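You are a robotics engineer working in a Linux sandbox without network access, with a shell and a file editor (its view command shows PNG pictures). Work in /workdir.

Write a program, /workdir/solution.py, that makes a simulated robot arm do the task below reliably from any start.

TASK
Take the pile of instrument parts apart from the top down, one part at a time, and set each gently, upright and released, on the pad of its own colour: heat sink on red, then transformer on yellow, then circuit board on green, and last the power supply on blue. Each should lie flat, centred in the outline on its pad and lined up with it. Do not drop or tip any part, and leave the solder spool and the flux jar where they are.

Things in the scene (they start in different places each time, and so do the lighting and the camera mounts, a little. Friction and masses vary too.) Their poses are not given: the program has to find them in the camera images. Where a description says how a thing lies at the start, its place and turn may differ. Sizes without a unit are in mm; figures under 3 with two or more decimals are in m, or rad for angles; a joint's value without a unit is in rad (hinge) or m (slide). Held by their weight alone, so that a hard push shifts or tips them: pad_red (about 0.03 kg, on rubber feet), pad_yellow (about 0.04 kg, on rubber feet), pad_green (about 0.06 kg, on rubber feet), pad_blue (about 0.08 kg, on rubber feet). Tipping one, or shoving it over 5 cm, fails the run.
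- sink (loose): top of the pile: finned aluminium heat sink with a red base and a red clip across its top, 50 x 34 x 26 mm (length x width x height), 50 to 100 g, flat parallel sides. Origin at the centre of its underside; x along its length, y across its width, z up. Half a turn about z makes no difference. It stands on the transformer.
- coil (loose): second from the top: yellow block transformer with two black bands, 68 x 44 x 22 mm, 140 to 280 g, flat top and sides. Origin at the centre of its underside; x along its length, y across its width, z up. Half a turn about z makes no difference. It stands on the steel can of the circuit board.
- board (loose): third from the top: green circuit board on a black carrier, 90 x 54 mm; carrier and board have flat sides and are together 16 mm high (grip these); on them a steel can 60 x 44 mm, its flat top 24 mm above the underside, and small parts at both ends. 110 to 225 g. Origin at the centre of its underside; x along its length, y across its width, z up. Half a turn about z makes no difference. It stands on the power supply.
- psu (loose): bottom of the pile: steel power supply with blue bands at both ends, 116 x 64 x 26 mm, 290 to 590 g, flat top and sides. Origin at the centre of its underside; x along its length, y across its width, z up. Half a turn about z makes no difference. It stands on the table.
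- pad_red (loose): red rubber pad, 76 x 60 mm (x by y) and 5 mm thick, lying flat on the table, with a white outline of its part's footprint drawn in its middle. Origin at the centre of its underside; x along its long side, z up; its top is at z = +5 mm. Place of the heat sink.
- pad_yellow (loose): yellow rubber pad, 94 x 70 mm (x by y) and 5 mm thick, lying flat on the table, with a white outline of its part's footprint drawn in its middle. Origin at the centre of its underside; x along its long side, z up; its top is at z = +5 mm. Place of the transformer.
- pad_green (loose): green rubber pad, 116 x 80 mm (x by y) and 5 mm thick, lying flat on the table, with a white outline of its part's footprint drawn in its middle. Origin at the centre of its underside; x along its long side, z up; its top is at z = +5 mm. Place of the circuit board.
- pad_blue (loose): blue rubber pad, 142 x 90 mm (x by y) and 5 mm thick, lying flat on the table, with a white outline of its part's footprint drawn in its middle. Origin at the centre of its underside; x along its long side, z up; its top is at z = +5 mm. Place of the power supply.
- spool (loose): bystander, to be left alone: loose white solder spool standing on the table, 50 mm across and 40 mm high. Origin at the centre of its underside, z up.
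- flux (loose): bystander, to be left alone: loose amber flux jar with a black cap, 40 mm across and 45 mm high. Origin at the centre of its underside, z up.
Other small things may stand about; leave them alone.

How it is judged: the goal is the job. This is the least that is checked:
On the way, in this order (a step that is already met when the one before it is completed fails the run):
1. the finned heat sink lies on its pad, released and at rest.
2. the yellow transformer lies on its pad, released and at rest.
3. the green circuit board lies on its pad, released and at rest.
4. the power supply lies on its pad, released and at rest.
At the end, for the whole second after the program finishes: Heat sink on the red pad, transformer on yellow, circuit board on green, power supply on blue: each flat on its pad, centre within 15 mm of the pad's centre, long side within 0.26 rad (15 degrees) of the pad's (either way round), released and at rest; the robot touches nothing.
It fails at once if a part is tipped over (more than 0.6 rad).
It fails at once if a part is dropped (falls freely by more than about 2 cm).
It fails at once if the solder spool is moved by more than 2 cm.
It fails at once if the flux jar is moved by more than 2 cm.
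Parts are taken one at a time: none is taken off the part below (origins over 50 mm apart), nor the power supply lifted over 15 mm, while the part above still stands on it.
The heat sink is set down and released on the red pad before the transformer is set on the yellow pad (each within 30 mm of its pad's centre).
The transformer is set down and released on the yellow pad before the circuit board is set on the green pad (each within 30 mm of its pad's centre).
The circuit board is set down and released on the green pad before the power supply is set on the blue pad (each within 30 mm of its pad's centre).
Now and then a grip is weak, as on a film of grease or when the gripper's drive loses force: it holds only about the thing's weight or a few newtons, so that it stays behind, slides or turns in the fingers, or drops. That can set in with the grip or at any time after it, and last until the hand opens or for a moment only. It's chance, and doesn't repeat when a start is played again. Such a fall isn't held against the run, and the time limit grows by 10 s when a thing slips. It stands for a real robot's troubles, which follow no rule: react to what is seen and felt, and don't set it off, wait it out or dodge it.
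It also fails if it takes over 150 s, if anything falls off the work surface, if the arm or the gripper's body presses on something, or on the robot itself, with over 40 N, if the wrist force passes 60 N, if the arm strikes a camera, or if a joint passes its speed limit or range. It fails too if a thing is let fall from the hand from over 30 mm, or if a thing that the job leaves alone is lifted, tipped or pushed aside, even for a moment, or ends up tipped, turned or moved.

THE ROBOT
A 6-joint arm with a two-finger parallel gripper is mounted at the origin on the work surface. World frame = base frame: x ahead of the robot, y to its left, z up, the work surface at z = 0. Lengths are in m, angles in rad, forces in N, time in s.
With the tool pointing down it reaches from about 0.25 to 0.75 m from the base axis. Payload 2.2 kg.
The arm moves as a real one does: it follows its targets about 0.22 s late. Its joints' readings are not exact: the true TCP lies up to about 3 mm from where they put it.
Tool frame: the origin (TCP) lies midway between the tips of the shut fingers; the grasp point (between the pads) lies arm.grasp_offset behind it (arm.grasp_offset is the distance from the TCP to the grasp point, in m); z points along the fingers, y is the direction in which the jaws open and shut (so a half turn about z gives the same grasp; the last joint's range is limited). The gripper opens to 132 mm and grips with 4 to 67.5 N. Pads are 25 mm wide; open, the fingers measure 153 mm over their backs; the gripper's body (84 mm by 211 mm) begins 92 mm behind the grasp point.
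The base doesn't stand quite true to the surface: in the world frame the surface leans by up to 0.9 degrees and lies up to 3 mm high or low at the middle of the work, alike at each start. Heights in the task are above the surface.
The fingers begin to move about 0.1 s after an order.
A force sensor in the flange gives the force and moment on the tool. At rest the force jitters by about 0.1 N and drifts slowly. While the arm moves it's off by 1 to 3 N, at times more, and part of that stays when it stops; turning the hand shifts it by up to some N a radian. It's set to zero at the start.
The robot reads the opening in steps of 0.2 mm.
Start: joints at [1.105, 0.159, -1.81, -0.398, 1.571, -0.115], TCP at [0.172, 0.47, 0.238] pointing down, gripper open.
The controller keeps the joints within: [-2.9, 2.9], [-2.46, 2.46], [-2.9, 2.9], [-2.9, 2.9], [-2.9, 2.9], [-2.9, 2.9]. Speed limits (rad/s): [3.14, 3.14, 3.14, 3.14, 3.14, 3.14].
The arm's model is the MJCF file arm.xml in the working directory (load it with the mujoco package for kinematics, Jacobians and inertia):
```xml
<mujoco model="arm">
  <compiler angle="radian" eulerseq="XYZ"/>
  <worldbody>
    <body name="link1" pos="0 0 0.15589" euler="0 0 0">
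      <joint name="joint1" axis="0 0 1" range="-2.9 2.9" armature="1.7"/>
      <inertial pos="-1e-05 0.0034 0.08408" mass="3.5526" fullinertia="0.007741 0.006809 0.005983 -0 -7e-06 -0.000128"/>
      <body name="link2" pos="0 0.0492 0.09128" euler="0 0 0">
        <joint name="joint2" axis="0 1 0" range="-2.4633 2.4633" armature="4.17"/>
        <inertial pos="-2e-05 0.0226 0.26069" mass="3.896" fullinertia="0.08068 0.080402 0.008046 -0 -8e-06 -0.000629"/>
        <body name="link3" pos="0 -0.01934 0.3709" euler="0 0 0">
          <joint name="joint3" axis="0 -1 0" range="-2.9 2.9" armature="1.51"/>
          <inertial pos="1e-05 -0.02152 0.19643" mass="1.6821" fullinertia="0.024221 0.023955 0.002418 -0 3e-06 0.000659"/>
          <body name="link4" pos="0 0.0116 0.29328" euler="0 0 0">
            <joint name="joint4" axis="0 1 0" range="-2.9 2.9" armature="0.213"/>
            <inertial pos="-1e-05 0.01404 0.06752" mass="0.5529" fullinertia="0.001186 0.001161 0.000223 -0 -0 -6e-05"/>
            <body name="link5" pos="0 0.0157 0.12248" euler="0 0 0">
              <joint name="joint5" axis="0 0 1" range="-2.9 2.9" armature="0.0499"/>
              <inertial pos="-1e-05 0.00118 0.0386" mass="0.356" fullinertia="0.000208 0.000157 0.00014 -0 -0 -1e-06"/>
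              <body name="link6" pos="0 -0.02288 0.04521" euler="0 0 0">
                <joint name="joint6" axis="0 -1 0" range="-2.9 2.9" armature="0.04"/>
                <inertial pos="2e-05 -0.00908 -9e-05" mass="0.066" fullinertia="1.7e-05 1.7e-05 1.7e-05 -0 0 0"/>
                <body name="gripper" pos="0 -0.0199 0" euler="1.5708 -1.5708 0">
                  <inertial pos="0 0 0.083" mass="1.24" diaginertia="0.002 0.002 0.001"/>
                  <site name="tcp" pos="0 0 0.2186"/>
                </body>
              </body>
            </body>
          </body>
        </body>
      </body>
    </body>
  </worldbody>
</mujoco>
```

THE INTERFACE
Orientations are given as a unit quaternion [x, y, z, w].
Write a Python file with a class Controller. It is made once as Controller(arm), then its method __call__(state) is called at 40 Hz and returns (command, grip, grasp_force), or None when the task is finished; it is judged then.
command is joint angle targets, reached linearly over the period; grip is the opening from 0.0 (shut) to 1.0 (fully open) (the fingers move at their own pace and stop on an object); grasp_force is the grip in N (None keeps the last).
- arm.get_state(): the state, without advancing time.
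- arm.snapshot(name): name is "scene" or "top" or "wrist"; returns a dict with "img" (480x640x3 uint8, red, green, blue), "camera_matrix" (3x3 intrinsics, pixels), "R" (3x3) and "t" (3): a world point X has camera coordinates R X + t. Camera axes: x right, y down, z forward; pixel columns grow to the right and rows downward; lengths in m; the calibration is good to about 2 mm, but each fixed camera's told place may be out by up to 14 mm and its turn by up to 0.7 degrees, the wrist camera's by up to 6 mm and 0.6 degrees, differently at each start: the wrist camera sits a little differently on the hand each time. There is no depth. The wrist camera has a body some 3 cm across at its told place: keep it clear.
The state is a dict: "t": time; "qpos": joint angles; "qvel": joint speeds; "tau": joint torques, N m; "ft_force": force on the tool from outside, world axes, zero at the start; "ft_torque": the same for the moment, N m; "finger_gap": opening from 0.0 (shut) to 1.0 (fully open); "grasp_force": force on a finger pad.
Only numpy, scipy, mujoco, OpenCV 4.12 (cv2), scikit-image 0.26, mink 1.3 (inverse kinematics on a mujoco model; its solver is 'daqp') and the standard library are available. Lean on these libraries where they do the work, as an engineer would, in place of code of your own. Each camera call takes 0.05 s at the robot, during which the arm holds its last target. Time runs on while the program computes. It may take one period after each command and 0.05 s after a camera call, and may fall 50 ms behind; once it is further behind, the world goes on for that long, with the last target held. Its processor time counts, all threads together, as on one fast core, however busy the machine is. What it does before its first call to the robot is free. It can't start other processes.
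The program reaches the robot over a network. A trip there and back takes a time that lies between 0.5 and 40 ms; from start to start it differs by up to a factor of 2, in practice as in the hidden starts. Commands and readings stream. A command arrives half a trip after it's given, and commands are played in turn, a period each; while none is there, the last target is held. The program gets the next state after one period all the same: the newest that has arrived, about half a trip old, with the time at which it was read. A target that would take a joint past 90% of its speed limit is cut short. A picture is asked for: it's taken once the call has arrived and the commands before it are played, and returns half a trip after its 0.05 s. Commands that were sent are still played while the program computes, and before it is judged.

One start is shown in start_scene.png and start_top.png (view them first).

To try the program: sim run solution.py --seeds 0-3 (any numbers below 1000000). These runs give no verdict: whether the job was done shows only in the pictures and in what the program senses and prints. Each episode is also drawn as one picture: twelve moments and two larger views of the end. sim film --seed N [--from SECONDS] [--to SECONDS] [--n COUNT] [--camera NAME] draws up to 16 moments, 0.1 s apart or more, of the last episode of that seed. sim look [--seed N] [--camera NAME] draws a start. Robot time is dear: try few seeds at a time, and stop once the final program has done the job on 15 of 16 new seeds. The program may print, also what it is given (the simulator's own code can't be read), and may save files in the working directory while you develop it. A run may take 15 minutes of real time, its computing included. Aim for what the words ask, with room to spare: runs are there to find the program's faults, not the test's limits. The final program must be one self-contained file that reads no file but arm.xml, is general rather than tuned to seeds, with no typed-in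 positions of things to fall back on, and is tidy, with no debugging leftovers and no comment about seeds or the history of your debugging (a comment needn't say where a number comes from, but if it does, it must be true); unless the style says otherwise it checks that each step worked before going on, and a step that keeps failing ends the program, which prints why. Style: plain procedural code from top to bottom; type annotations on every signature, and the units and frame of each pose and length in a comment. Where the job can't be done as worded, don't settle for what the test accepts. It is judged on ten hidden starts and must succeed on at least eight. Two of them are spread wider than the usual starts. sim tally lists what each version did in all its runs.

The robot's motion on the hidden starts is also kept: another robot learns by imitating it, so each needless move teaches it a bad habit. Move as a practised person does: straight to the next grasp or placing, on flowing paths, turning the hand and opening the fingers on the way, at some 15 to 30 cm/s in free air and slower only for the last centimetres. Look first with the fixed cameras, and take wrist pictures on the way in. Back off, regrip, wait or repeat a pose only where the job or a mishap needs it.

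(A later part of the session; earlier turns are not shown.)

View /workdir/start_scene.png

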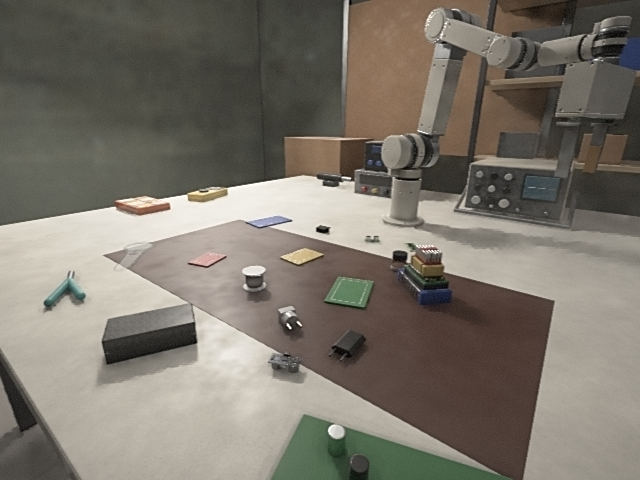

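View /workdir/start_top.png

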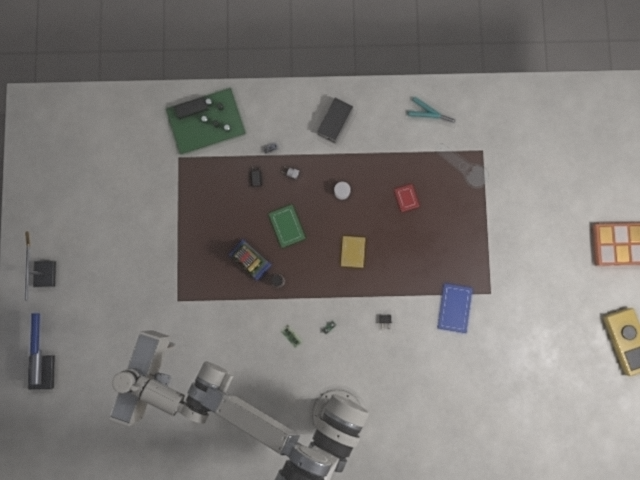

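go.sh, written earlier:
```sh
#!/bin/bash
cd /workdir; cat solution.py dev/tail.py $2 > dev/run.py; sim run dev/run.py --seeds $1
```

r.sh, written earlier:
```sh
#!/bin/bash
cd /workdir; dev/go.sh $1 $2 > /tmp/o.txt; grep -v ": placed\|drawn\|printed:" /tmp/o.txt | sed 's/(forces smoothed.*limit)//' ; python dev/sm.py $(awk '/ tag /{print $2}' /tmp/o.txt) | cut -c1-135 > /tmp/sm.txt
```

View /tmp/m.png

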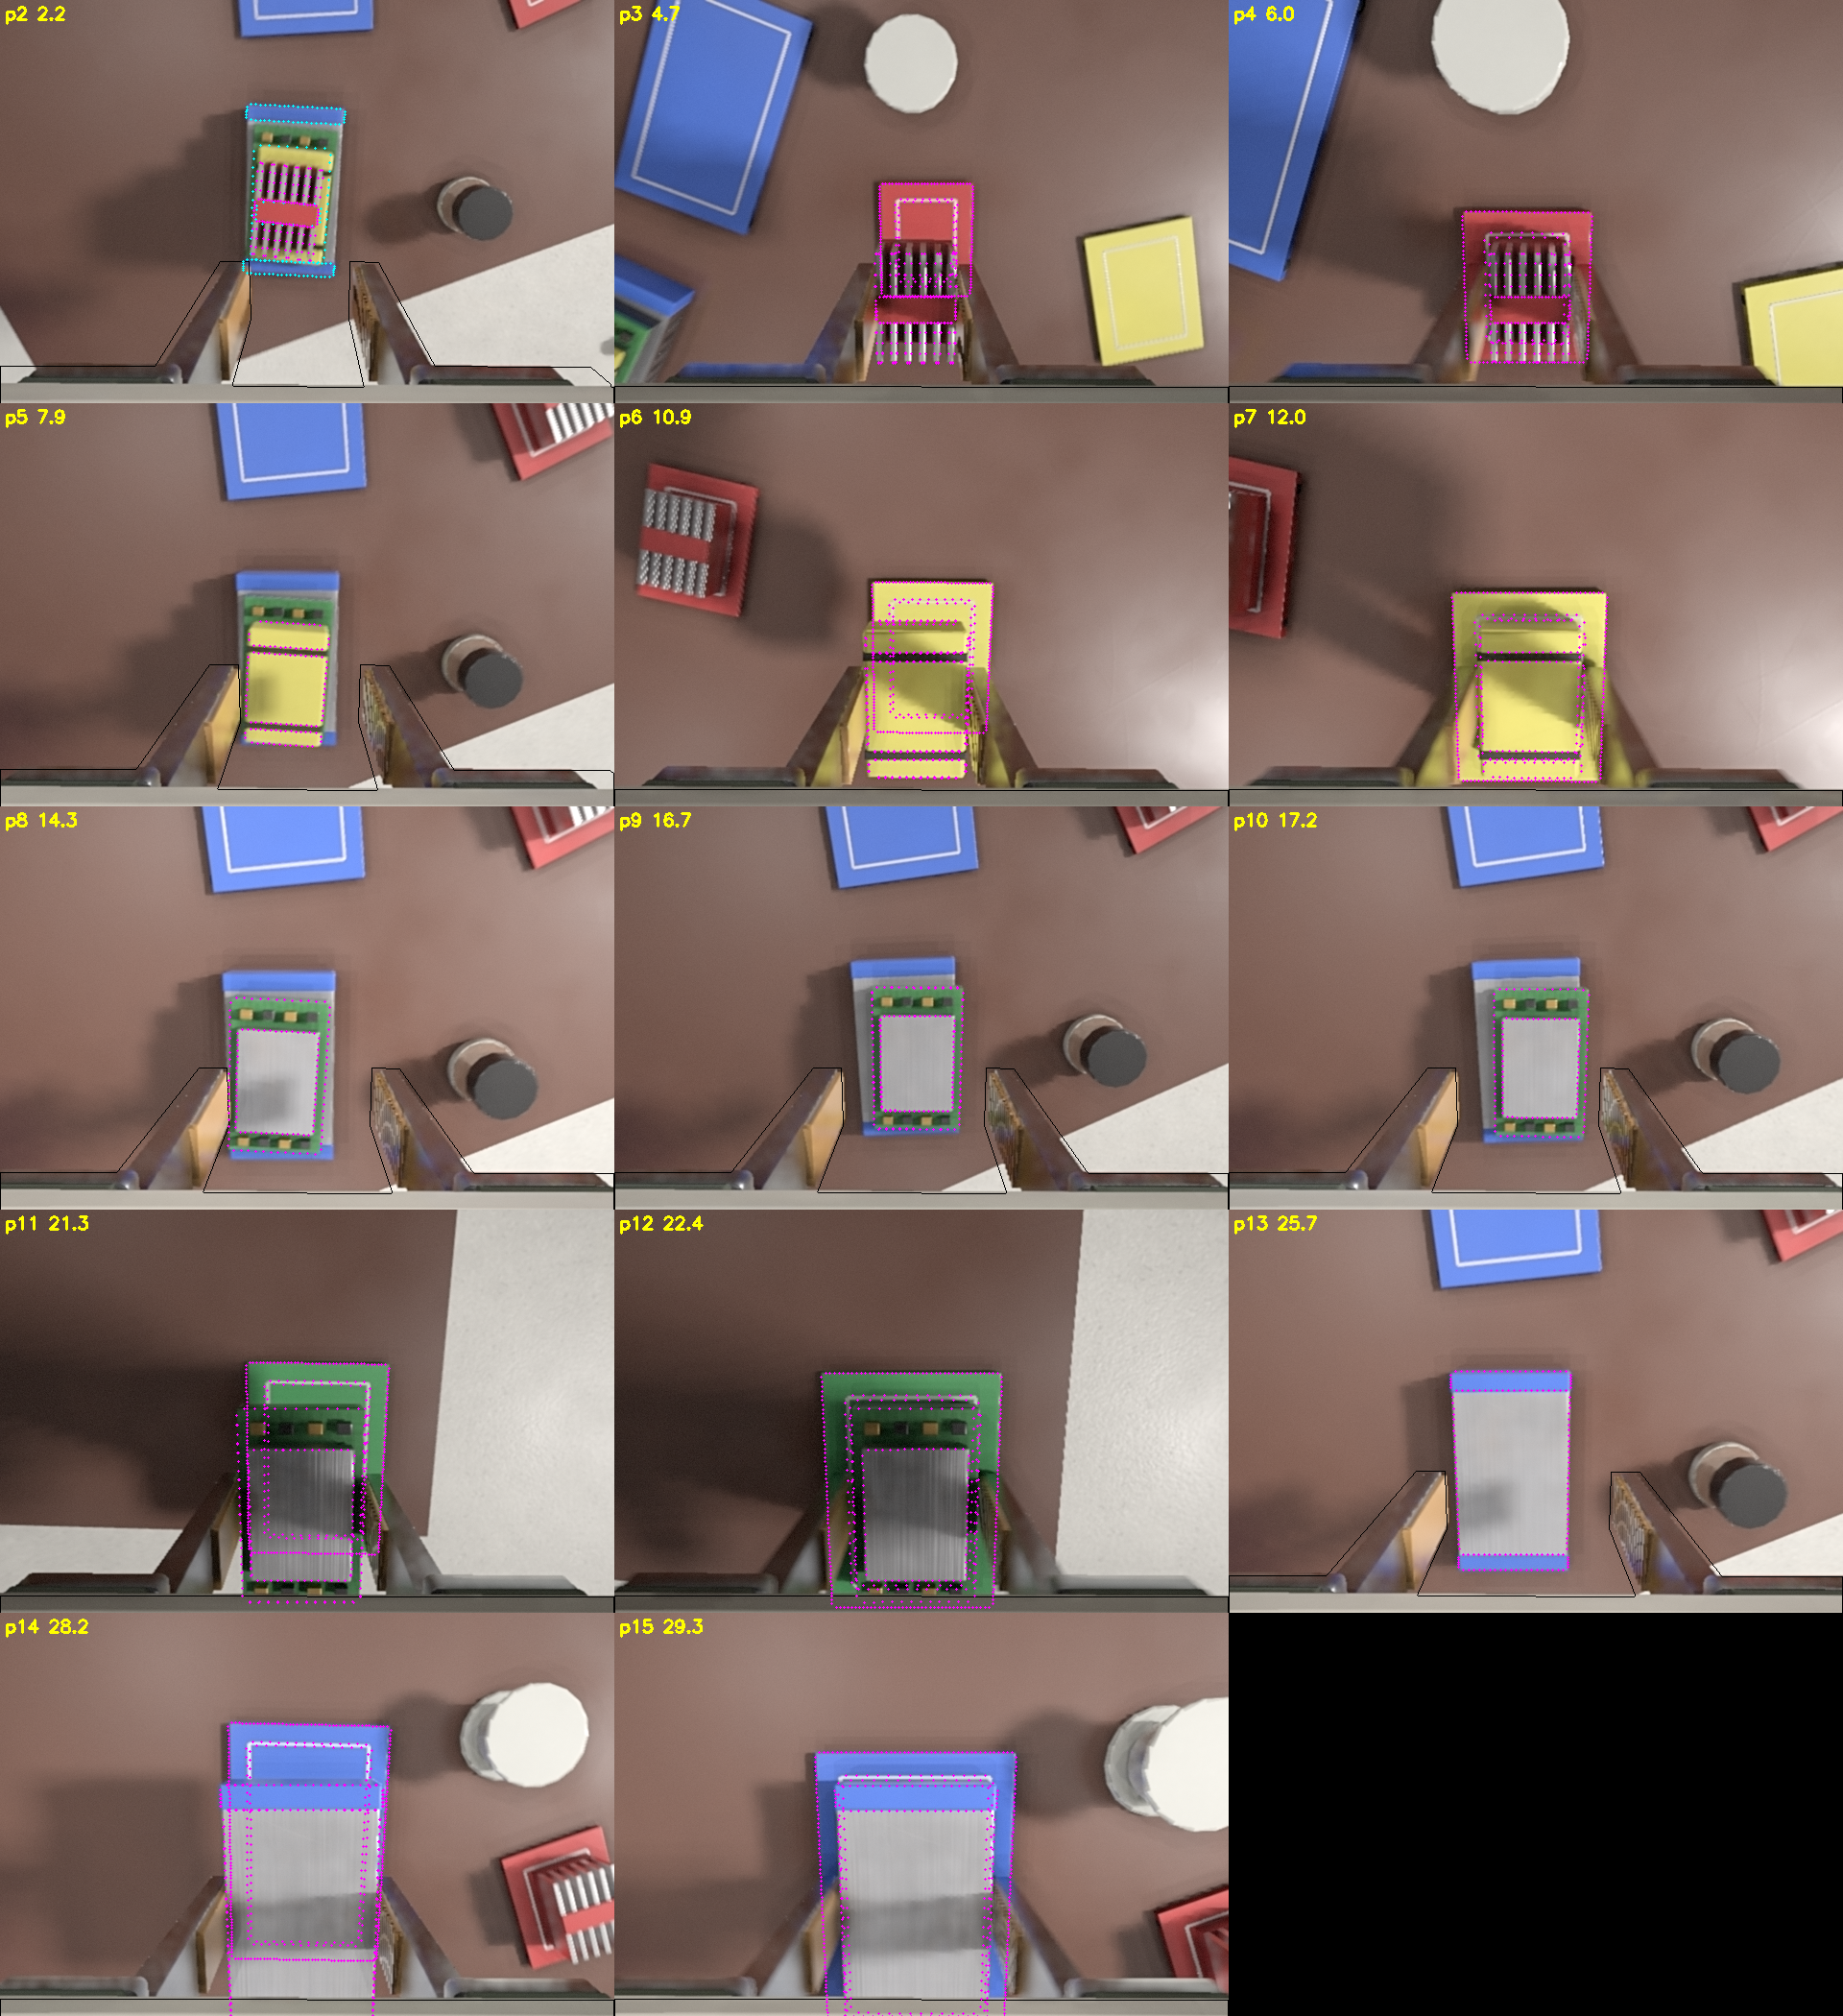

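```bash
cd /workdir && cat -n solution.py
```

```bash
cd /workdir && cat dev/tail.py dev/go.sh dev/r.sh dev/inj_drop.py dev/ed.py dev/lg.py dev/sm.py; sim tally
```

```text
     1	"""Take a pile of four instrument parts apart and set each on the pad of its colour.
     2	
     3	The top camera finds the pile and the pads. The wrist camera, calibrated on the fingers,
     4	measures each part and pad on the way in by fitting a model of its coloured edges. A move is a
     5	sum of smooth, overlapping strokes, so that a correction blends into the move under way.
     6	
     7	Units are m, rad, s and N unless a comment says mm. Frames:
     8	  table   the base frame, tilted and shifted so that the work surface is z = 0
     9	  hand    origin at the TCP, x towards the wrist camera, y along the jaws, z up the fingers
    10	  object  origin at the centre of a part's or pad's underside, x along its length, z up
    11	A pose is a 4x4 matrix. A place is the hand's [x, y, z, yaw, pitch, roll] in the table frame.
    12	"""
    13	from collections import deque
    14	from collections.abc import Generator, Sequence
    15	from dataclasses import dataclass, field
    16	from typing import Any, NamedTuple
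    17	
    18	import cv2
    19	import mink
    20	import mujoco
    21	import numpy as np
    22	from scipy.spatial.transform import Rotation
    23	
    24	Command = tuple[np.ndarray, float, float]  # joint targets (rad), opening (0 to 1), grip (N)
    25	Motion = Generator[Command, None, None]
    26	
    27	PERIOD = 0.025            # s
    28	FULL_OPENING = 0.132      # m between the finger pads
    29	FINGER_ROOM = 0.007       # m left on each side of a part by the open fingers
    30	PAD_TOP = 0.005           # m above the surface
    31	CLUTTER_TOP = 0.045       # m above the surface: the tallest bystander
    32	HEADROOM = 0.028          # m by which a path clears what it passes over
    33	REACH = 0.80              # m from the base axis within which things are looked for
    34	HOVER = 0.0015            # m above its pad at which a part begins to creep down
    35	INNER_RADIUS = 0.30       # m from the base axis: paths bend around this circle
    36	WRIST_RANGE = 2.0         # rad the hand may turn away from the radial direction
    37	SPEED = 0.27              # m/s across the table
    38	LIFT_SPEED = 0.16         # m/s up and down
    39	TURN_SPEED = 1.2          # rad/s
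    40	CREEP_SPEED = 0.005       # m/s while feeling for the pad
    41	LEAD = 0.11               # s of speed added to each target, against the arm's sluggishness
    42	ATTEMPTS = 5              # per part
    43	
    44	# The robot's mounting, measured by touching the surface: its z in the base frame at the base
    45	# axis (m), and its slopes along x and y.
    46	SURFACE_Z, SURFACE_SLOPE_X, SURFACE_SLOPE_Y = -0.0039, 0.0051, 0.0042
    47	
    48	
    49	class Mishap(Exception):
    50	    """A step went wrong in a way that a new attempt may mend."""
    51	
    52	
    53	class Blocked(Mishap):
    54	    """Something was in the way of the open fingers."""
    55	
    56	
    57	class GiveUp(Exception):
    58	    """The job cannot go on."""
    59	
    60	
    61	# ---------------------------------------------------------------------------------- geometry
    62	
    63	def make_pose(shift: Sequence[float], turn: Sequence[float] = (0, 0, 0)) -> np.ndarray:
    64	    """Pose from a shift (m) and a rotation vector (rad); also takes rows of each."""
    65	    shift = np.asarray(shift, float)
    66	    pose = np.tile(np.eye(4), (*shift.shape[:-1], 1, 1))
    67	    pose[..., :3, :3] = Rotation.from_rotvec(turn).as_matrix()
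    68	    pose[..., :3, 3] = shift
    69	    return pose
    70	
    71	
    72	def pose_of(place: Sequence[float]) -> np.ndarray:
    73	    """Pose from [x, y, z (m), yaw, pitch, roll (rad)], in the same frame."""
    74	    return make_pose(place[:3], Rotation.from_euler("ZYX", place[3:]).as_rotvec())
    75	
    76	
    77	def place_of(pose: np.ndarray) -> np.ndarray:
    78	    """[x, y, z (m), yaw, pitch, roll (rad)] of a pose, in the same frame."""
    79	    return np.r_[pose[:3, 3], Rotation.from_matrix(pose[:3, :3]).as_euler("ZYX")]
    80	
    81	
    82	def tilt_of(pose: np.ndarray) -> float:
    83	    """The angle (rad) between a pose's z axis and its frame's."""
    84	    return float(np.arccos(min(pose[2, 2], 1.0)))
    85	
    86	
    87	def box_corners(low: Sequence[float], high: Sequence[float]) -> np.ndarray:
    88	    """The 8 corners of the upright box between two points (m, any frame)."""
    89	    return np.array(np.meshgrid(*zip(low, high))).reshape(3, -1).T
    90	
    91	
    92	BASE_FROM_TABLE = make_pose((0, 0, SURFACE_Z), (SURFACE_SLOPE_Y, -SURFACE_SLOPE_X, 0))
    93	TOOL_FROM_HAND = make_pose((0, 0, 0), (np.pi, 0, 0))
    94	HALF_TURN = make_pose((0, 0, 0), (0, 0, np.pi))
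    95	UP = np.eye(6)[2]  # the change of place that raises the hand by 1 m
    96	
    97	
    98	# ------------------------------------------------------------------------------- edge models
    99	# A model has one row per sample on an edge, in the object's frame: its point (m), the direction
   100	# in which its cue rises, the direction along the edge, how far the colour goes on down the side
   101	# below the point (m), and the cue.
   102	
   103	POINT, RISING, ALONG, DEPTH, CUE = slice(0, 3), slice(3, 6), slice(6, 9), 9, 10
   104	RED, YELLOW, GREEN, BLUE, PALE = range(5)
   105	CLEAR_CUE = (35, 30, 16, 26, 40)  # per cue, a strength that counts as clear (of 255)
   106	
   107	
   108	def cue_strength(rgb: np.ndarray, cue: int) -> np.ndarray:
   109	    """How strongly the pixels show a cue, in the pixels' own units."""
   110	    red, green, blue = rgb[..., 0], rgb[..., 1], rgb[..., 2]
   111	    if cue == RED:
   112	        return red - np.maximum(green, blue)
   113	    if cue == YELLOW:
   114	        return np.minimum(red, green) - blue
   115	    if cue == GREEN:
   116	        return green - np.maximum(red, blue)
   117	    if cue == BLUE:
   118	        return blue - np.maximum(red, green)
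   119	    return np.minimum(np.minimum(red, green), blue)
   120	
   121	
   122	def edge(start: Sequence[float], end: Sequence[float], rising: Sequence[float], cue: int,
   123	         depth: float = 0.0, spacing: float = 3.0) -> np.ndarray:
   124	    """Samples on a straight edge; all lengths in mm, object frame."""
   125	    run = np.subtract(end, start)
   126	    count = max(2, round(np.linalg.norm(run) / spacing))
   127	    points = start + np.outer((np.arange(count) + 0.5) / count, run)
   128	    shared = np.r_[rising, run / np.linalg.norm(run), depth / 1000, cue]
   129	    return np.c_[points / 1000, np.tile(shared, (count, 1))]
   130	
   131	
   132	def mirrored(*edges: np.ndarray) -> np.ndarray:
   133	    """The edges of one quarter of an object, repeated in all four quarters."""
   134	    return np.vstack([np.vstack(edges) * np.r_[np.tile([x, y, 1], 3), 1, 1]
   135	                      for x in (1, -1) for y in (1, -1)])
   136	
   137	
   138	def rectangle(length: float, width: float, z: float, cue: int, spacing: float = 3.0,
   139	              inside: bool = True) -> np.ndarray:
   140	    """A centred level rectangle (mm, object frame) with the cue inside it or around it."""
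   141	    x, y, sign = length / 2, width / 2, -1 if inside else 1
   142	    return mirrored(edge((x, 0, z), (x, y - 1, z), (sign, 0, 0), cue, spacing=spacing),
   143	                    edge((0, y, z), (x - 1, y, z), (0, sign, 0), cue, spacing=spacing))
   144	
   145	
   146	FIN_OFFSETS = (3.2, 9.45, 15.75)  # mm from the heat sink's middle
   147	SINK_EDGES = np.vstack([
   148	    rectangle(11.8, 33.8, 26, RED, spacing=1.5),
   149	    mirrored(*[edge((8, y + 1.25 * side, 25.5), (23, y + 1.25 * side, 25.5), (0, -side, 0), PALE,
   150	                    spacing=5) for y in FIN_OFFSETS for side in (1, -1)],
   151	             *[edge((24.7, y - 1, 25.5), (24.7, y + 1, 25.5), (-1, 0, 0), PALE)
   152	               for y in FIN_OFFSETS])])
   153	COIL_EDGES = mirrored(
   154	    edge((33.7, 0, 21), (33.7, 19, 21), (-1, 0, 0), YELLOW, depth=20),
   155	    edge((0, 21.8, 21), (19, 21.8, 21), (0, -1, 0), YELLOW, depth=20),
   156	    edge((26, 21.8, 21), (32, 21.8, 21), (0, -1, 0), YELLOW, depth=20),
   157	    edge((20.5, 0, 22), (20.5, 20, 22), (-1, 0, 0), YELLOW),
   158	    edge((24.5, 0, 22), (24.5, 20, 22), (1, 0, 0), YELLOW))
   159	BOARD_EDGES = np.vstack([rectangle(90, 54, 16, GREEN, spacing=4), rectangle(58.8, 43.3, 24, PALE)])
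   160	BAND_EDGES = mirrored(
   161	    edge((58.2, 0, 26.3), (58.2, 31, 26.3), (-1, 0, 0), BLUE),
   162	    edge((48.2, 0, 26.3), (48.2, 31, 26.3), (1, 0, 0), BLUE),
   163	    edge((49, 32.3, 26.3), (57, 32.3, 26.3), (0, -1, 0), BLUE, spacing=1.5))
   164	PSU_EDGES = np.vstack([BAND_EDGES,
   165	                       mirrored(edge((0, 31.6, 26), (46, 31.6, 26), (0, -1, 0), PALE))])
   166	
   167	# The tip and the far side of each open finger pad against the paler table, hand frame.
   168	FINGER_EDGES = np.vstack([
   169	    samples for y, tip, far in ((66, 1.6, -12.1), (-66, 2.4, -10.0)) for samples in (
   170	        edge((-9, y, tip), (9, y, tip), (0, -np.sign(y), 0), PALE, spacing=0.7),
   171	        edge((far, y, 4), (far, y, 50), (-1, 0, 0), PALE, spacing=1.5))])
   172	
   173	
   174	class Part(NamedTuple):
   175	    name: str
   176	    size: tuple[float, float, float]  # length, width, height (m)
   177	    level: float                      # its underside above the surface while in the pile (m)
   178	    grip_height: float                # the TCP above its underside when gripped (m)
   179	    grip: float                       # N
   180	    slack: float                      # how much further (m) the fingers may shut and still hold it
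   181	    edges: np.ndarray
   182	    colour: int
   183	    pad_size: tuple[float, float]     # length, width (m)
   184	
   185	
   186	PARTS = (
   187	    Part("heat sink", (0.050, 0.034, 0.026), 0.072, 0.006, 10.0, 0.004, SINK_EDGES,
   188	         RED, (0.076, 0.060)),
   189	    Part("transformer", (0.068, 0.044, 0.022), 0.050, 0.005, 14.0, 0.004, COIL_EDGES,
   190	         YELLOW, (0.094, 0.070)),
   191	    Part("circuit board", (0.090, 0.054, 0.024), 0.026, 0.004, 14.0, 0.013, BOARD_EDGES,
   192	         GREEN, (0.116, 0.080)),
   193	    Part("power supply", (0.116, 0.064, 0.026), 0.0, 0.006, 17.0, 0.004, PSU_EDGES,
   194	         BLUE, (0.142, 0.090)),
   195	)
   196	
   197	
   198	def pad_edges(part: Part, inset: float, spacing: float, inside: bool = True) -> np.ndarray:
   199	    """A rectangle on a part's pad, inset from its rim (mm, the pad's frame)."""
   200	    length, width = 1000 * np.array(part.pad_size) - 2 * inset
   201	    return rectangle(length, width, 1000 * PAD_TOP, part.colour, spacing, inside)
   202	
   203	
   204	PAD_RIMS = [pad_edges(part, 0, 3) for part in PARTS]
   205	# From close by, both sides of the white outline show as well.
   206	PAD_EDGES = [np.vstack([pad_edges(part, 0, 2), pad_edges(part, 10, 5, inside=False),
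   207	                        pad_edges(part, 12, 5)]) for part in PARTS]
   208	# The whole pile from afar, in the power supply's frame.
   209	PILE_EDGES = np.vstack([BAND_EDGES, rectangle(68, 44, 72, YELLOW, spacing=5),
   210	                        rectangle(12, 34, 98, RED, spacing=5)])
   211	
   212	
   213	# ------------------------------------------------------------------------------------ vision
   214	
   215	class View(NamedTuple):
   216	    image: np.ndarray   # RGB as floats from 0 to 255, NaN where something is in the way
   217	    lens: np.ndarray    # 3x3 camera matrix (pixels)
   218	    camera: np.ndarray  # the table's pose in the camera frame
   219	
   220	
   221	class Sighting(NamedTuple):
   222	    pose: np.ndarray    # table frame
   223	    support: float      # share of the unhidden model edges that were found
   224	    doubt: np.ndarray   # standard deviation in x, y, z (m) and about them (rad), object frame
   225	
   226	
   227	def project(lens: np.ndarray, pose: np.ndarray, points: np.ndarray) -> np.ndarray:
   228	    """Pixels of points (m, object frame) on an object with this pose in the camera frame."""
   229	    rays = (points @ pose[:3, :3].T + pose[:3, 3]) @ lens.T
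   230	    return rays[..., :2] / rays[..., 2:]
   231	
   232	
   233	def back_project(view: View, pixel: Sequence[float], z: float) -> np.ndarray:
   234	    """The point (m, table frame) at height z that is seen at a pixel."""
   235	    eye = np.linalg.inv(view.camera)
   236	    ray = eye[:3, :3] @ np.linalg.solve(view.lens, [*pixel, 1])
   237	    return eye[:3, 3] + ray * (z - eye[2, 3]) / ray[2]
   238	
   239	
   240	def hide(view: View, pose: np.ndarray, *solids: np.ndarray) -> View:
   241	    """The view with convex solids blanked out: corners (m) in a frame with this table pose."""
   242	    image = view.image.copy()
   243	    for corners in solids:
   244	        pixels = project(view.lens, view.camera @ pose, corners).round().astype(np.int32)
   245	        cv2.fillConvexPoly(image, cv2.convexHull(pixels), (np.nan,) * 3)
   246	    return view._replace(image=image)
   247	
   248	
   249	def solid_of(part: Part, margin: float) -> np.ndarray:
   250	    """Corners (m, object frame) of the box around a part, widened by a margin (m)."""
   251	    x, y = part.size[0] / 2 + margin, part.size[1] / 2 + margin
   252	    return box_corners((-x, -y, 0), (x, y, part.size[2]))
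   253	
   254	
   255	def outline_points(edges: np.ndarray, pose: np.ndarray) -> np.ndarray:
   256	    """Where the colour ends (m, object frame), for this pose in the camera frame.
   257	
   258	    On a coloured side that faces the camera, that is at the foot of the side.
   259	    """
   260	    points = edges[:, POINT].copy()
   261	    to_eye = np.linalg.inv(pose)[:3, 3] - points
   262	    points[:, 2] -= edges[:, DEPTH] * (np.sum(to_eye * edges[:, RISING], axis=1) < 0)
   263	    return points
   264	
   265	
   266	def pose_grid(spread: np.ndarray, step: np.ndarray) -> np.ndarray:
   267	    """Poses on a grid of +-spread in x, y, z (m) and about them (rad)."""
   268	    counts = np.ceil(spread / step - 0.5)
   269	    axes = [np.arange(-count, count + 1) * size for count, size in zip(counts, step)]
   270	    nodes = np.array(np.meshgrid(*axes)).reshape(6, -1).T
   271	    return make_pose(nodes[:, :3], nodes[:, 3:])
   272	
   273	
   274	def contrast_scores(view: View, edges: np.ndarray, poses: np.ndarray, reach: float) -> np.ndarray:
   275	    """For each pose (table frame), the mean cue contrast between +-reach (m) across the edges."""
   276	    points = outline_points(edges, view.camera @ poses[len(poses) // 2])
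   277	    cameras = (view.lens @ view.camera[:3] @ poses).astype(np.float32)
   278	    total = np.zeros(len(poses))
   279	    for cue in np.unique(edges[:, CUE]):
   280	        rows = edges[:, CUE] == cue
   281	        strength = cue_strength(view.image, cue)
   282	        across = reach * edges[rows, RISING]
< truncated lines 283-673 >
...p.vdot(arms, errors) / (np.vdot(arms, arms) + 0.2 ** 2)
   674	    for index, pad in enumerate(scene.top_pads):
   675	        if index not in scene.landmarks:
   676	            error = errors.mean() + twist * (complex(*pad[:2, 3]) - top.mean())
   677	            scene.pads[index] = make_pose((error.real, error.imag, 0)) @ pad
   678	
   679	
   680	def look_at_part(robot: Robot, scene: Scene, index: int) -> bool:
   681	    """Measure a part from the wrist; the first look takes in the whole pile."""
   682	    view = past_fingers(robot, *wrist_view(robot))
   683	    parts = scene.parts
   684	    if not scene.landmarks:
   685	        pile = locate(view, PILE_EDGES, parts[-1], (0.048, 0.048, 0, 0, 0, 0.2))
   686	        parts = [pile.pose @ make_pose((0, 0, part.level)) for part in PARTS]
   687	    seen = locate(view, PARTS[index].edges, parts[index], (0.014, 0.014, 0.0015, 0, 0, 0.45))
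   688	    if seen.support < 0.45 or seen.doubt[:2].max() > 0.0015:
   689	        return False
   690	    if not scene.landmarks:
   691	        add_landmark(scene, len(PARTS), scene.parts[-1], parts[-1])
   692	    scene.parts = [*parts[:index], seen.pose, *parts[index + 1:]]
   693	    return True
   694	
   695	
   696	def look_at_pad(view: View, scene: Scene, index: int, part_pose: np.ndarray) -> None:
   697	    """Measure a pad in a wrist view, past its part at a pose (table frame), if enough shows."""
   698	    view = hide(view, part_pose, solid_of(PARTS[index], 0.001))
   699	    seen = locate(view, PAD_EDGES[index], scene.pads[index], (0.018, 0.018, 0.0007, 0, 0, 0.06))
   700	    if seen.support > 0.6 and seen.doubt[:2].max() < 0.0015:
   701	        scene.pads[index] = seen.pose
   702	        add_landmark(scene, index, scene.top_pads[index], seen.pose)
   703	
   704	
   705	def look_in_hand(view: View, hand: np.ndarray, part: Part, in_hand: np.ndarray) -> np.ndarray:
   706	    """A held part's pose in the hand frame, from a view with the hand at a pose (table frame).
   707	
   708	    It counts as having slid down, or as having turned too, only if that fits clearly better.
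   709	    """
   710	    best, to_beat = hand @ in_hand, 0.4
   711	    for slide, turn, margin in ((0, 0, 0), (0.02, 0, 0.12), (0.02, 0.45, 0.25)):
   712	        spread = np.abs([[0.007, 0.002, slide], [0, turn, 0]] @ in_hand[:3, :3]).ravel()
   713	        if to_beat + margin < 1:
   714	            seen = locate(view, part.edges, hand @ in_hand, spread)
   715	            if seen.support > to_beat + margin:
   716	                best, to_beat = seen.pose, seen.support
   717	    return np.linalg.inv(hand) @ best
   718	
   719	
   720	def look_for_fallen(view: View, part: Part, spot: np.ndarray, reach: float) -> Sighting:
   721	    """Search within reach (m) of a spot (m, table frame) for a part lying level or leaning."""
   722	    guesses = [make_pose((*spot[:2], z)) for z in np.arange(part.level, -0.005, -0.024)]
   723	    level = [locate(view, part.edges, guess, (reach, reach, 0.004, 0, 0, np.pi / 2))
   724	             for guess in guesses]
   725	    best = max(level, key=lambda sighting: sighting.support)
   726	    if best.support > 0.9:
   727	        return best
   728	    leaning = max((locate(view, part.edges, sighting.pose, (0.006, 0.006, 0.018, 0.6, 0.6, 0.1))
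   729	                   for sighting in level), key=lambda sighting: sighting.support)
   730	    return leaning if leaning.support > best.support + 0.1 else best
   731	
   732	
   733	# -------------------------------------------------------------------------------------- task
   734	
   735	def obstacle_top(index: int) -> float:
   736	    """Height (m above the surface) of the tallest other thing while a part has its turn."""
   737	    return max(CLUTTER_TOP, PARTS[index].level)
   738	
   739	
   740	def grasp_pose(scene: Scene, index: int, by_ends: bool) -> np.ndarray:
   741	    """The hand's pose in a part's frame to grip it; higher up if one finger would be too low."""
   742	    part, turn = PARTS[index], (0, 0, np.pi / 2 * by_ends)
   743	    jaw_slope = abs((scene.parts[index] @ make_pose((0, 0, 0), turn))[2, 1])
   744	    return make_pose((0, 0, part.grip_height + min(0.015 * jaw_slope, 0.006)), turn)
   745	
   746	
   747	def fingers_blocked(scene: Scene, index: int, by_ends: bool) -> bool:
   748	    """Whether the open fingers would come down on another part."""
   749	    back = PARTS[index].size[1 - by_ends] / 2 + FINGER_ROOM + 0.011
   750	    tips = np.array([(x, side * y, 0, 1) for x in (-0.013, 0, 0.013) for y in (back - 0.011, back)
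   751	                     for side in (1, -1)])
   752	    hand = scene.parts[index] @ grasp_pose(scene, index, by_ends)
   753	    for other, (part, pose) in enumerate(zip(PARTS, scene.parts)):
   754	        x, y, z, _ = np.linalg.inv(pose) @ hand @ tips.T
   755	        if other != index and np.any((abs(x) < part.size[0] / 2 + 0.002)
   756	                                     & (abs(y) < part.size[1] / 2 + 0.002) & (z < part.size[2] - 0.003)):
   757	            return True
   758	    return False
   759	
   760	
   761	def reach_for(robot: Robot, scene: Scene, index: int, by_ends: bool) -> Motion:
   762	    """Bring the open fingers down on both sides of a part, looking at it on the way in."""
   763	    part, here = PARTS[index], end_place(robot)
   764	    grasp = grasp_pose(scene, index, by_ends)
   765	    onward = hand_places(scene.pads[index], grasp, WRIST_RANGE)
   766	    goal = min(hand_places(scene.parts[index], grasp, WRIST_RANGE),
   767	               key=lambda place: abs(place[3] - here[3]) + abs(least_turn(onward, place)[3] - place[3]))
   768	    top = (solid_of(part, 0) @ scene.parts[index][2, :3]).max() + scene.parts[index][2, 3]
   769	    arrival = set_off(robot, above(goal, max(top + 0.04, obstacle_top(index) + HEADROOM)))
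   770	    descend(robot, above(goal, top + 0.018), free=0.01)
   771	    yield from run_until(robot, min(robot.clock + 0.5, arrival - 0.5))
   772	    robot.opening = part.size[1 - by_ends] + 2 * FINGER_ROOM
   773	    yield from run_until(robot, arrival - 0.12)
   774	    if not look_at_part(robot, scene, index):
   775	        raise Mishap("it is not where it was expected")
   776	    goal = least_turn(hand_places(scene.parts[index], grasp, np.pi), goal)
   777	    steer(robot, above(goal, top + 0.018))
   778	    descend(robot, goal, free=0.01)
   779	    deadline = end_time(robot) + 1.0
   780	    while np.linalg.norm(hand_pose(robot)[:3, 3] - goal[:3]) > 0.003:
   781	        yield from tick(robot)
   782	        if push_felt(robot) > 8 or robot.clock > deadline:
   783	            stay(robot)
   784	            raise Blocked("the fingers were stopped on the way down")
   785	
   786	
   787	def take_hold(robot: Robot, scene: Scene, index: int,
   788	              by_ends: bool) -> Generator[Command, None, np.ndarray]:
   789	    """Shut the fingers on a part; return its pose in the hand frame."""
   790	    part, pose = PARTS[index], scene.parts[index]
   791	    width = part.size[1 - by_ends]
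   792	    robot.opening, robot.grip = 0.0, part.grip
   793	    deadline = robot.clock + 0.8
   794	    while robot.state["grasp_force"] < 0.7 * part.grip or abs(finger_gap(robot) - width) > 0.002:
   795	        yield from tick(robot)
   796	        if robot.clock > deadline:
   797	            robot.opening = width + 2 * FINGER_ROOM
   798	            raise Mishap("the grip did not take")
   799	    robot.least_gap = width - part.slack
   800	    surface = min((pose[2, 3] - seat for seat in (0, PAD_TOP, part.level)), key=abs)
   801	    if abs(surface) < 0.005 and tilt_of(pose) < 0.03:
   802	        scene.surface = surface
   803	    x, _, z = (np.linalg.inv(hand_pose(robot)) @ pose)[:3, 3]
   804	    return make_pose((x, 0, z), (0, 0, np.pi / 2 * by_ends))
   805	
   806	
   807	def release_places(scene: Scene, index: int, in_hand: np.ndarray,
   808	                   turn_range: float) -> list[np.ndarray]:
   809	    """The places that hold a part, posed thus in the hand frame, just above its pad's middle."""
   810	    x, y, _, yaw, _, _ = place_of(scene.pads[index])
   811	    seat = pose_of((x, y, scene.surface + PAD_TOP + HOVER, yaw, 0, 0))
   812	    return hand_places(seat, np.linalg.inv(in_hand), turn_range)
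   813	
   814	
   815	def put_down(robot: Robot, scene: Scene, index: int, in_hand: np.ndarray) -> Motion:
   816	    """Carry the held part (posed thus in the hand frame) to its pad, set it down and let go."""
   817	    part, here = PARTS[index], end_place(robot)
   818	    goal = least_turn(release_places(scene, index, in_hand, WRIST_RANGE), here)
   819	    height = max(here[2], obstacle_top(index) - in_hand[2, 3]) + HEADROOM
   820	    arrival = set_off(robot, above(goal, height))
   821	    descend(robot, goal, free=HEADROOM - 0.005)
   822	    yield from run_until(robot, arrival - 0.1)
   823	    view, hand = wrist_view(robot)
   824	    in_hand = look_in_hand(view, hand, part, in_hand)
   825	    look_at_pad(past_fingers(robot, view, hand), scene, index, hand @ in_hand)
   826	    goal = least_turn(release_places(scene, index, in_hand, np.pi), goal)
   827	    steer(robot, goal)
   828	
   829	    creep = HOVER + 0.005
   830	    add_stroke(robot, -creep * UP, end_time(robot) - 0.15, creep / CREEP_SPEED, 0.1)
   831	    deadline = end_time(robot) + 0.25
   832	    while robot.clock < deadline:
   833	        yield from tick(robot)
   834	        if push_felt(robot) > (2.5 if hand_pose(robot)[2, 3] < goal[2] + 0.002 else 7):
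   835	            break
   836	    stay(robot)
   837	    scene.parts[index] = hand_pose(robot) @ in_hand
   838	    width = finger_gap(robot)
   839	    robot.least_gap, robot.opening = -1.0, robot.least_gap + part.slack + 2 * FINGER_ROOM
   840	    deadline = robot.clock + 0.8
   841	    while finger_gap(robot) < width + 0.002:
   842	        yield from tick(robot)
   843	        if robot.clock > deadline:
   844	            raise GiveUp("the fingers do not open")
   845	
   846	
   847	def on_its_pad(scene: Scene, index: int) -> bool:
   848	    """Whether a part is known to lie flat in the outline on its pad."""
   849	    relative = np.linalg.inv(scene.pads[index]) @ scene.parts[index]
   850	    x, y, z, yaw, _, _ = place_of(relative)
   851	    return (np.hypot(x, y) < 0.006 and abs(z - PAD_TOP) < 0.008 and abs(np.sin(yaw)) < 0.08
   852	            and tilt_of(relative) < 0.15)
   853	
   854	
   855	def check_placing(robot: Robot, scene: Scene, index: int) -> None:
   856	    """Look between the opening fingers to see that a part lies where it should."""
   857	    view, hand = wrist_view(robot)
   858	    x, y, z, yaw, _, _ = place_of(scene.parts[index])
   859	    seen = locate(view, PARTS[index].edges, pose_of((x, y, z, yaw, 0, 0)),
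   860	                  (0.008, 0.004, 0.003, 0, 0, 0.05))
   861	    if seen.support < 0.35:
   862	        raise Mishap("it is not seen on its pad")
   863	    scene.parts[index] = seen.pose
   864	    look_at_pad(past_fingers(robot, view, hand), scene, index, seen.pose)
   865	    if not on_its_pad(scene, index):
   866	        raise Mishap("it lies askew on its pad")
   867	
   868	
   869	def find_again(robot: Robot, scene: Scene, index: int) -> Motion:
   870	    """After a mishap: stop, open the fingers, and look for the part around where it was last."""
   871	    part, spot = PARTS[index], scene.parts[index][:3, 3]
   872	    if robot.least_gap > 0:
   873	        spot = hand_pose(robot)[:3, 3]
   874	        robot.least_gap, robot.opening = -1.0, part.size[1] + 2 * FINGER_ROOM
   875	    brake(robot)
   876	    yield from run_until(robot, robot.clock + 0.25)
   877	    for height, reach in ((obstacle_top(index) + part.size[2] + 0.04, 0.06), (0.22, 0.14)):
   878	        set_off(robot, np.r_[spot[:2], height, end_place(robot)[3], 0, 0])
   879	        yield from run_until(robot, end_time(robot))
   880	        view = past_fingers(robot, *wrist_view(robot))
   881	        seen = look_for_fallen(view, part, spot, reach)
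   882	        if seen.support > 0.5 and seen.doubt[:2].max() < 0.003 and tilt_of(seen.pose) < 0.7:
   883	            scene.parts[index] = seen.pose
   884	            return
   885	        robot.opening = FULL_OPENING
   886	    raise GiveUp(f"the {part.name} is not to be seen upright")
   887	
   888	
   889	def move_part(robot: Robot, scene: Scene, index: int) -> Motion:
   890	    """Bring one part to its pad, trying anew after a mishap."""
   891	    by_ends = False
   892	    for _ in range(ATTEMPTS):
   893	        try:
   894	            yield from reach_for(robot, scene, index, by_ends)
   895	            in_hand = yield from take_hold(robot, scene, index, by_ends)
   896	            yield from put_down(robot, scene, index, in_hand)
   897	            check_placing(robot, scene, index)
   898	            return
   899	        except Mishap as mishap:
   900	            print(f"{robot.state['t']:.1f} s, {PARTS[index].name}: {mishap}")
   901	            sides_failed = isinstance(mishap, Blocked) and not by_ends
   902	        yield from find_again(robot, scene, index)
   903	        if on_its_pad(scene, index):
   904	            return
   905	        by_ends = ((sides_failed or fingers_blocked(scene, index, by_ends=False))
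   906	                   and not fingers_blocked(scene, index, by_ends=True))
   907	    raise GiveUp(f"the {PARTS[index].name} is not on its pad after {ATTEMPTS} attempts")
   908	
   909	
   910	def unstack(robot: Robot) -> Motion:
   911	    """The whole job."""
   912	    try:
   913	        calibrate_wrist(robot)
   914	        scene = survey(robot)
   915	        if scene is None:
   916	            print("something is hidden from the top camera: drawing the arm in")
   917	            inward = end_place(robot)
   918	            inward[:2] *= INNER_RADIUS / np.hypot(*inward[:2])
   919	            yield from run_until(robot, set_off(robot, inward))
   920	            scene = survey(robot)
   921	        if scene is None:
   922	            raise GiveUp("the top camera does not show the pile and all four pads")
   923	        for index, part in enumerate(PARTS):
   924	            yield from move_part(robot, scene, index)
   925	            print(f"{robot.state['t']:.1f} s, {part.name}: placed")
   926	    except GiveUp as reason:
   927	        print(f"stopped: {reason}")
   928	    here = end_place(robot)
   929	    set_off(robot, above(here, max(here[2], CLUTTER_TOP + HEADROOM)))
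   930	    yield from run_until(robot, end_time(robot))
   931	
   932	
   933	class Controller:
   934	    def __init__(self, arm: Any) -> None:
   935	        cv2.setNumThreads(1)
   936	        self.robot = make_robot(arm)
   937	        self.job = unstack(self.robot)
   938	
   939	    def __call__(self, state: dict) -> Command | None:
   940	        self.robot.state = state
   941	        return next(self.job, None)
```

```text


# ---- development recorder
import pickle as _pk, hashlib as _h, time as _t
_REC=dict(pics=[],log=[],fits=[],ev=[])
_NAMES={id(e):n for n,e in zip('sink coil board psu padr pady padg padb pile'.split(),[p.edges for p in PARTS]+PAD_EDGES+[PILE_EDGES])}
class _Arm:
    def __init__(s,a): s.a=a
    def get_state(s): return s.a.get_state()
    def snapshot(s,n):
        c=s.a.snapshot(n); r=_C[0].robot
        _REC['pics'].append(dict(c,name=n,tag='%.1f'%r.state['t'],state=r.state,opening=r.opening)); return c
_C=[]
_locate=locate
def locate(view,edges,guess,spread,*a,**k):
    t=_t.process_time(); r=_locate(view,edges,guess,spread,*a,**k)
    _REC['fits'].append(dict(pic=len(_REC['pics'])-1,name=_NAMES.get(id(edges),'?'),guess=guess,spread=spread,pose=r.pose,support=r.support,doubt=r.doubt,camera=view.camera,mask=np.packbits(np.isnan(view.image[...,0])),cpu=_t.process_time()-t,t=_C[0].robot.state['t'])); return r
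_stay=stay
def stay(robot):
    _REC['ev'].append(('stay',robot.state['t'],hand_pose(robot),push_felt(robot))); _stay(robot)
_Ctl=Controller
class Controller(_Ctl):
    def __init__(self,arm):
        _C.append(self); super().__init__(_Arm(arm))
    def save(self):
        top=[p for p in _REC['pics'] if p['name']=='top'][0]; tag=_h.md5(np.round(top['t'],5).tobytes()).hexdigest()[:6]
        _REC['mount']=(self.robot.told_mount,self.robot.true_mount); _pk.dump(_REC,open(f'/workdir/dev/data/run_{tag}.pkl','wb')); print('tag',tag)
    def __call__(self,state):
        try: r=super().__call__(state)
        except Exception: self.save(); raise
        R=self.robot
        _REC['log'].append(dict(state,cmd=planned(R,R.clock),hand=place_of(hand_pose(R)),opening=R.opening,held=R.least_gap>0,clock=R.clock))
        if 'inject' in globals() and r is not None: r=inject(R,r)
        if r is None: self.save()
        return r
#!/bin/bash
cd /workdir; cat solution.py dev/tail.py $2 > dev/run.py; sim run dev/run.py --seeds $1
#!/bin/bash
cd /workdir; dev/go.sh $1 $2 > /tmp/o.txt; grep -v ": placed\|drawn\|printed:" /tmp/o.txt | sed 's/(forces smoothed.*limit)//' ; python dev/sm.py $(awk '/ tag /{print $2}' /tmp/o.txt) | cut -c1-135 > /tmp/sm.txt
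import random as _r
_S=dict(part=None,t0=None,done=set(),delay=0)
_rng=_r.SystemRandom()
def inject(R,r):
    if R.held is None: _S['t0']=None; return r
    if R.held.name in _S['done']: return r
    if _S['t0'] is None: _S['t0']=R.clock; _S['delay']=_rng.uniform(0.55,1.5)
    dt=R.clock-_S['t0']-_S['delay']
    if dt>0:
        if dt>0.2: _S['done'].add(R.held.name); print('injected drop',R.held.name,round(R.state['t'],2),round(_S['delay'],2))
        return r[0],(R.held.size[1]+0.003)/FULL_OPENING,r[2]
    return r
class Ed:
    def __init__(s): s.s=open('/workdir/solution.py').read()
    def rep(s,a,b):
        assert a in s.s,a
        s.s=s.s.replace(a,b)
    def between(s,a,b,new):
        i=s.s.index(a); j=s.s.index(b,i); s.s=s.s[:i]+new+s.s[j:]
    def save(s): open('/workdir/solution.py','w').write(s.s)
import sys,pickle,numpy as np
np.set_printoptions(precision=1,suppress=True,linewidth=200)
d=pickle.load(open(f'dev/data/run_{sys.argv[1]}.pkl','rb')); U=np.array([1000,1000,1000,57.3,57.3,57.3]); st=int(sys.argv[4]) if len(sys.argv)>4 else 1
for l in [l for l in d['log'] if float(sys.argv[2])<=l['t']<=float(sys.argv[3])][::st]: print(f"{l['t']:.3f}",(l['cmd']*U)[:4],(l['hand']*U)[:4],f"open {l['opening']*1000:.0f} gap {l['finger_gap']*132:.1f} gf {l['grasp_force']:.1f}",l['ft_force'],l['ft_torque']*100)
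import sys,pickle; sys.path.insert(0,'.')
from solution import *
np.set_printoptions(precision=1,suppress=True,linewidth=200)
U=np.array([1000,1000,1000,57.3,57.3,57.3])
for tag in sys.argv[1:]:
    d=pickle.load(open(f'dev/data/run_{tag}.pkl','rb')); print('==',tag); rows=[]
    for f in d['fits']:
        if d['pics'][f['pic']]['name']!='wrist': continue
        rel=place_of(np.linalg.inv(f['guess'])@f['pose'])
        rows.append((f['t'],f"p{f['pic']:<2d} {f['name']:6s} sup {f['support']:.2f} at {(place_of(f['pose'])*U)[:4]} rel {rel*U} dbt {f['doubt'][:3]*1000} cpu {f['cpu']*1000:.0f}"))
    for e in d['ev']:
        L=[l['ft_force'][2] for l in d['log'] if e[1]-.1<l['t']<e[1]+.4]; b=np.median([l['ft_force'][2] for l in d['log'] if e[1]-1<l['t']<e[1]])
        rows.append((e[1],f"    {e[0]} {place_of(e[2])*U} felt {e[3]:.1f} peak {max(L)-b:.1f}"))
    for t,r in sorted(rows,key=lambda r:r[0]): print(f'{t:5.1f}',r)
version 1, dev/probe.py: 4 runs, on seeds 0-3; peak wrist force 0 N, highest fall 0 mm, largest shift of a thing to be left alone 0 mm
version 2, dev/hover.py: 2 runs, on seeds 1-2; peak wrist force 2 N, highest fall 0 mm, largest shift of a thing to be left alone 0 mm
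version 3, dev/cal.py: 1 runs, on seeds 1; peak wrist force 39 N, highest fall 0 mm, largest shift of a thing to be left alone 0 mm
version 4, dev/run.py: 1 runs, on seeds 1; peak wrist force 22 N, highest fall 0 mm, largest shift of a thing to be left alone 0 mm
version 5, dev/run.py: 3 runs, on seeds 1-3; peak wrist force 8 N, highest fall 1 mm, largest shift of a thing to be left alone 0 mm
version 6, dev/run.py: 1 runs, on seeds 4; peak wrist force 20 N, highest fall 0 mm, largest shift of a thing to be left alone 0 mm
version 7, dev/run.py: 1 runs, on seeds 5; peak wrist force 31 N, highest fall 69 mm, largest shift of a thing to be left alone 0 mm
version 8, dev/run.py: 8 runs, on seeds 10-17; peak wrist force 7 N, highest fall 7 mm, largest shift of a thing to be left alone 0 mm
version 9, dev/run.py: 2 runs, on seeds 11,17; peak wrist force 5 N, highest fall 0 mm, largest shift of a thing to be left alone 0 mm
The program as it stands hasn't run.
```

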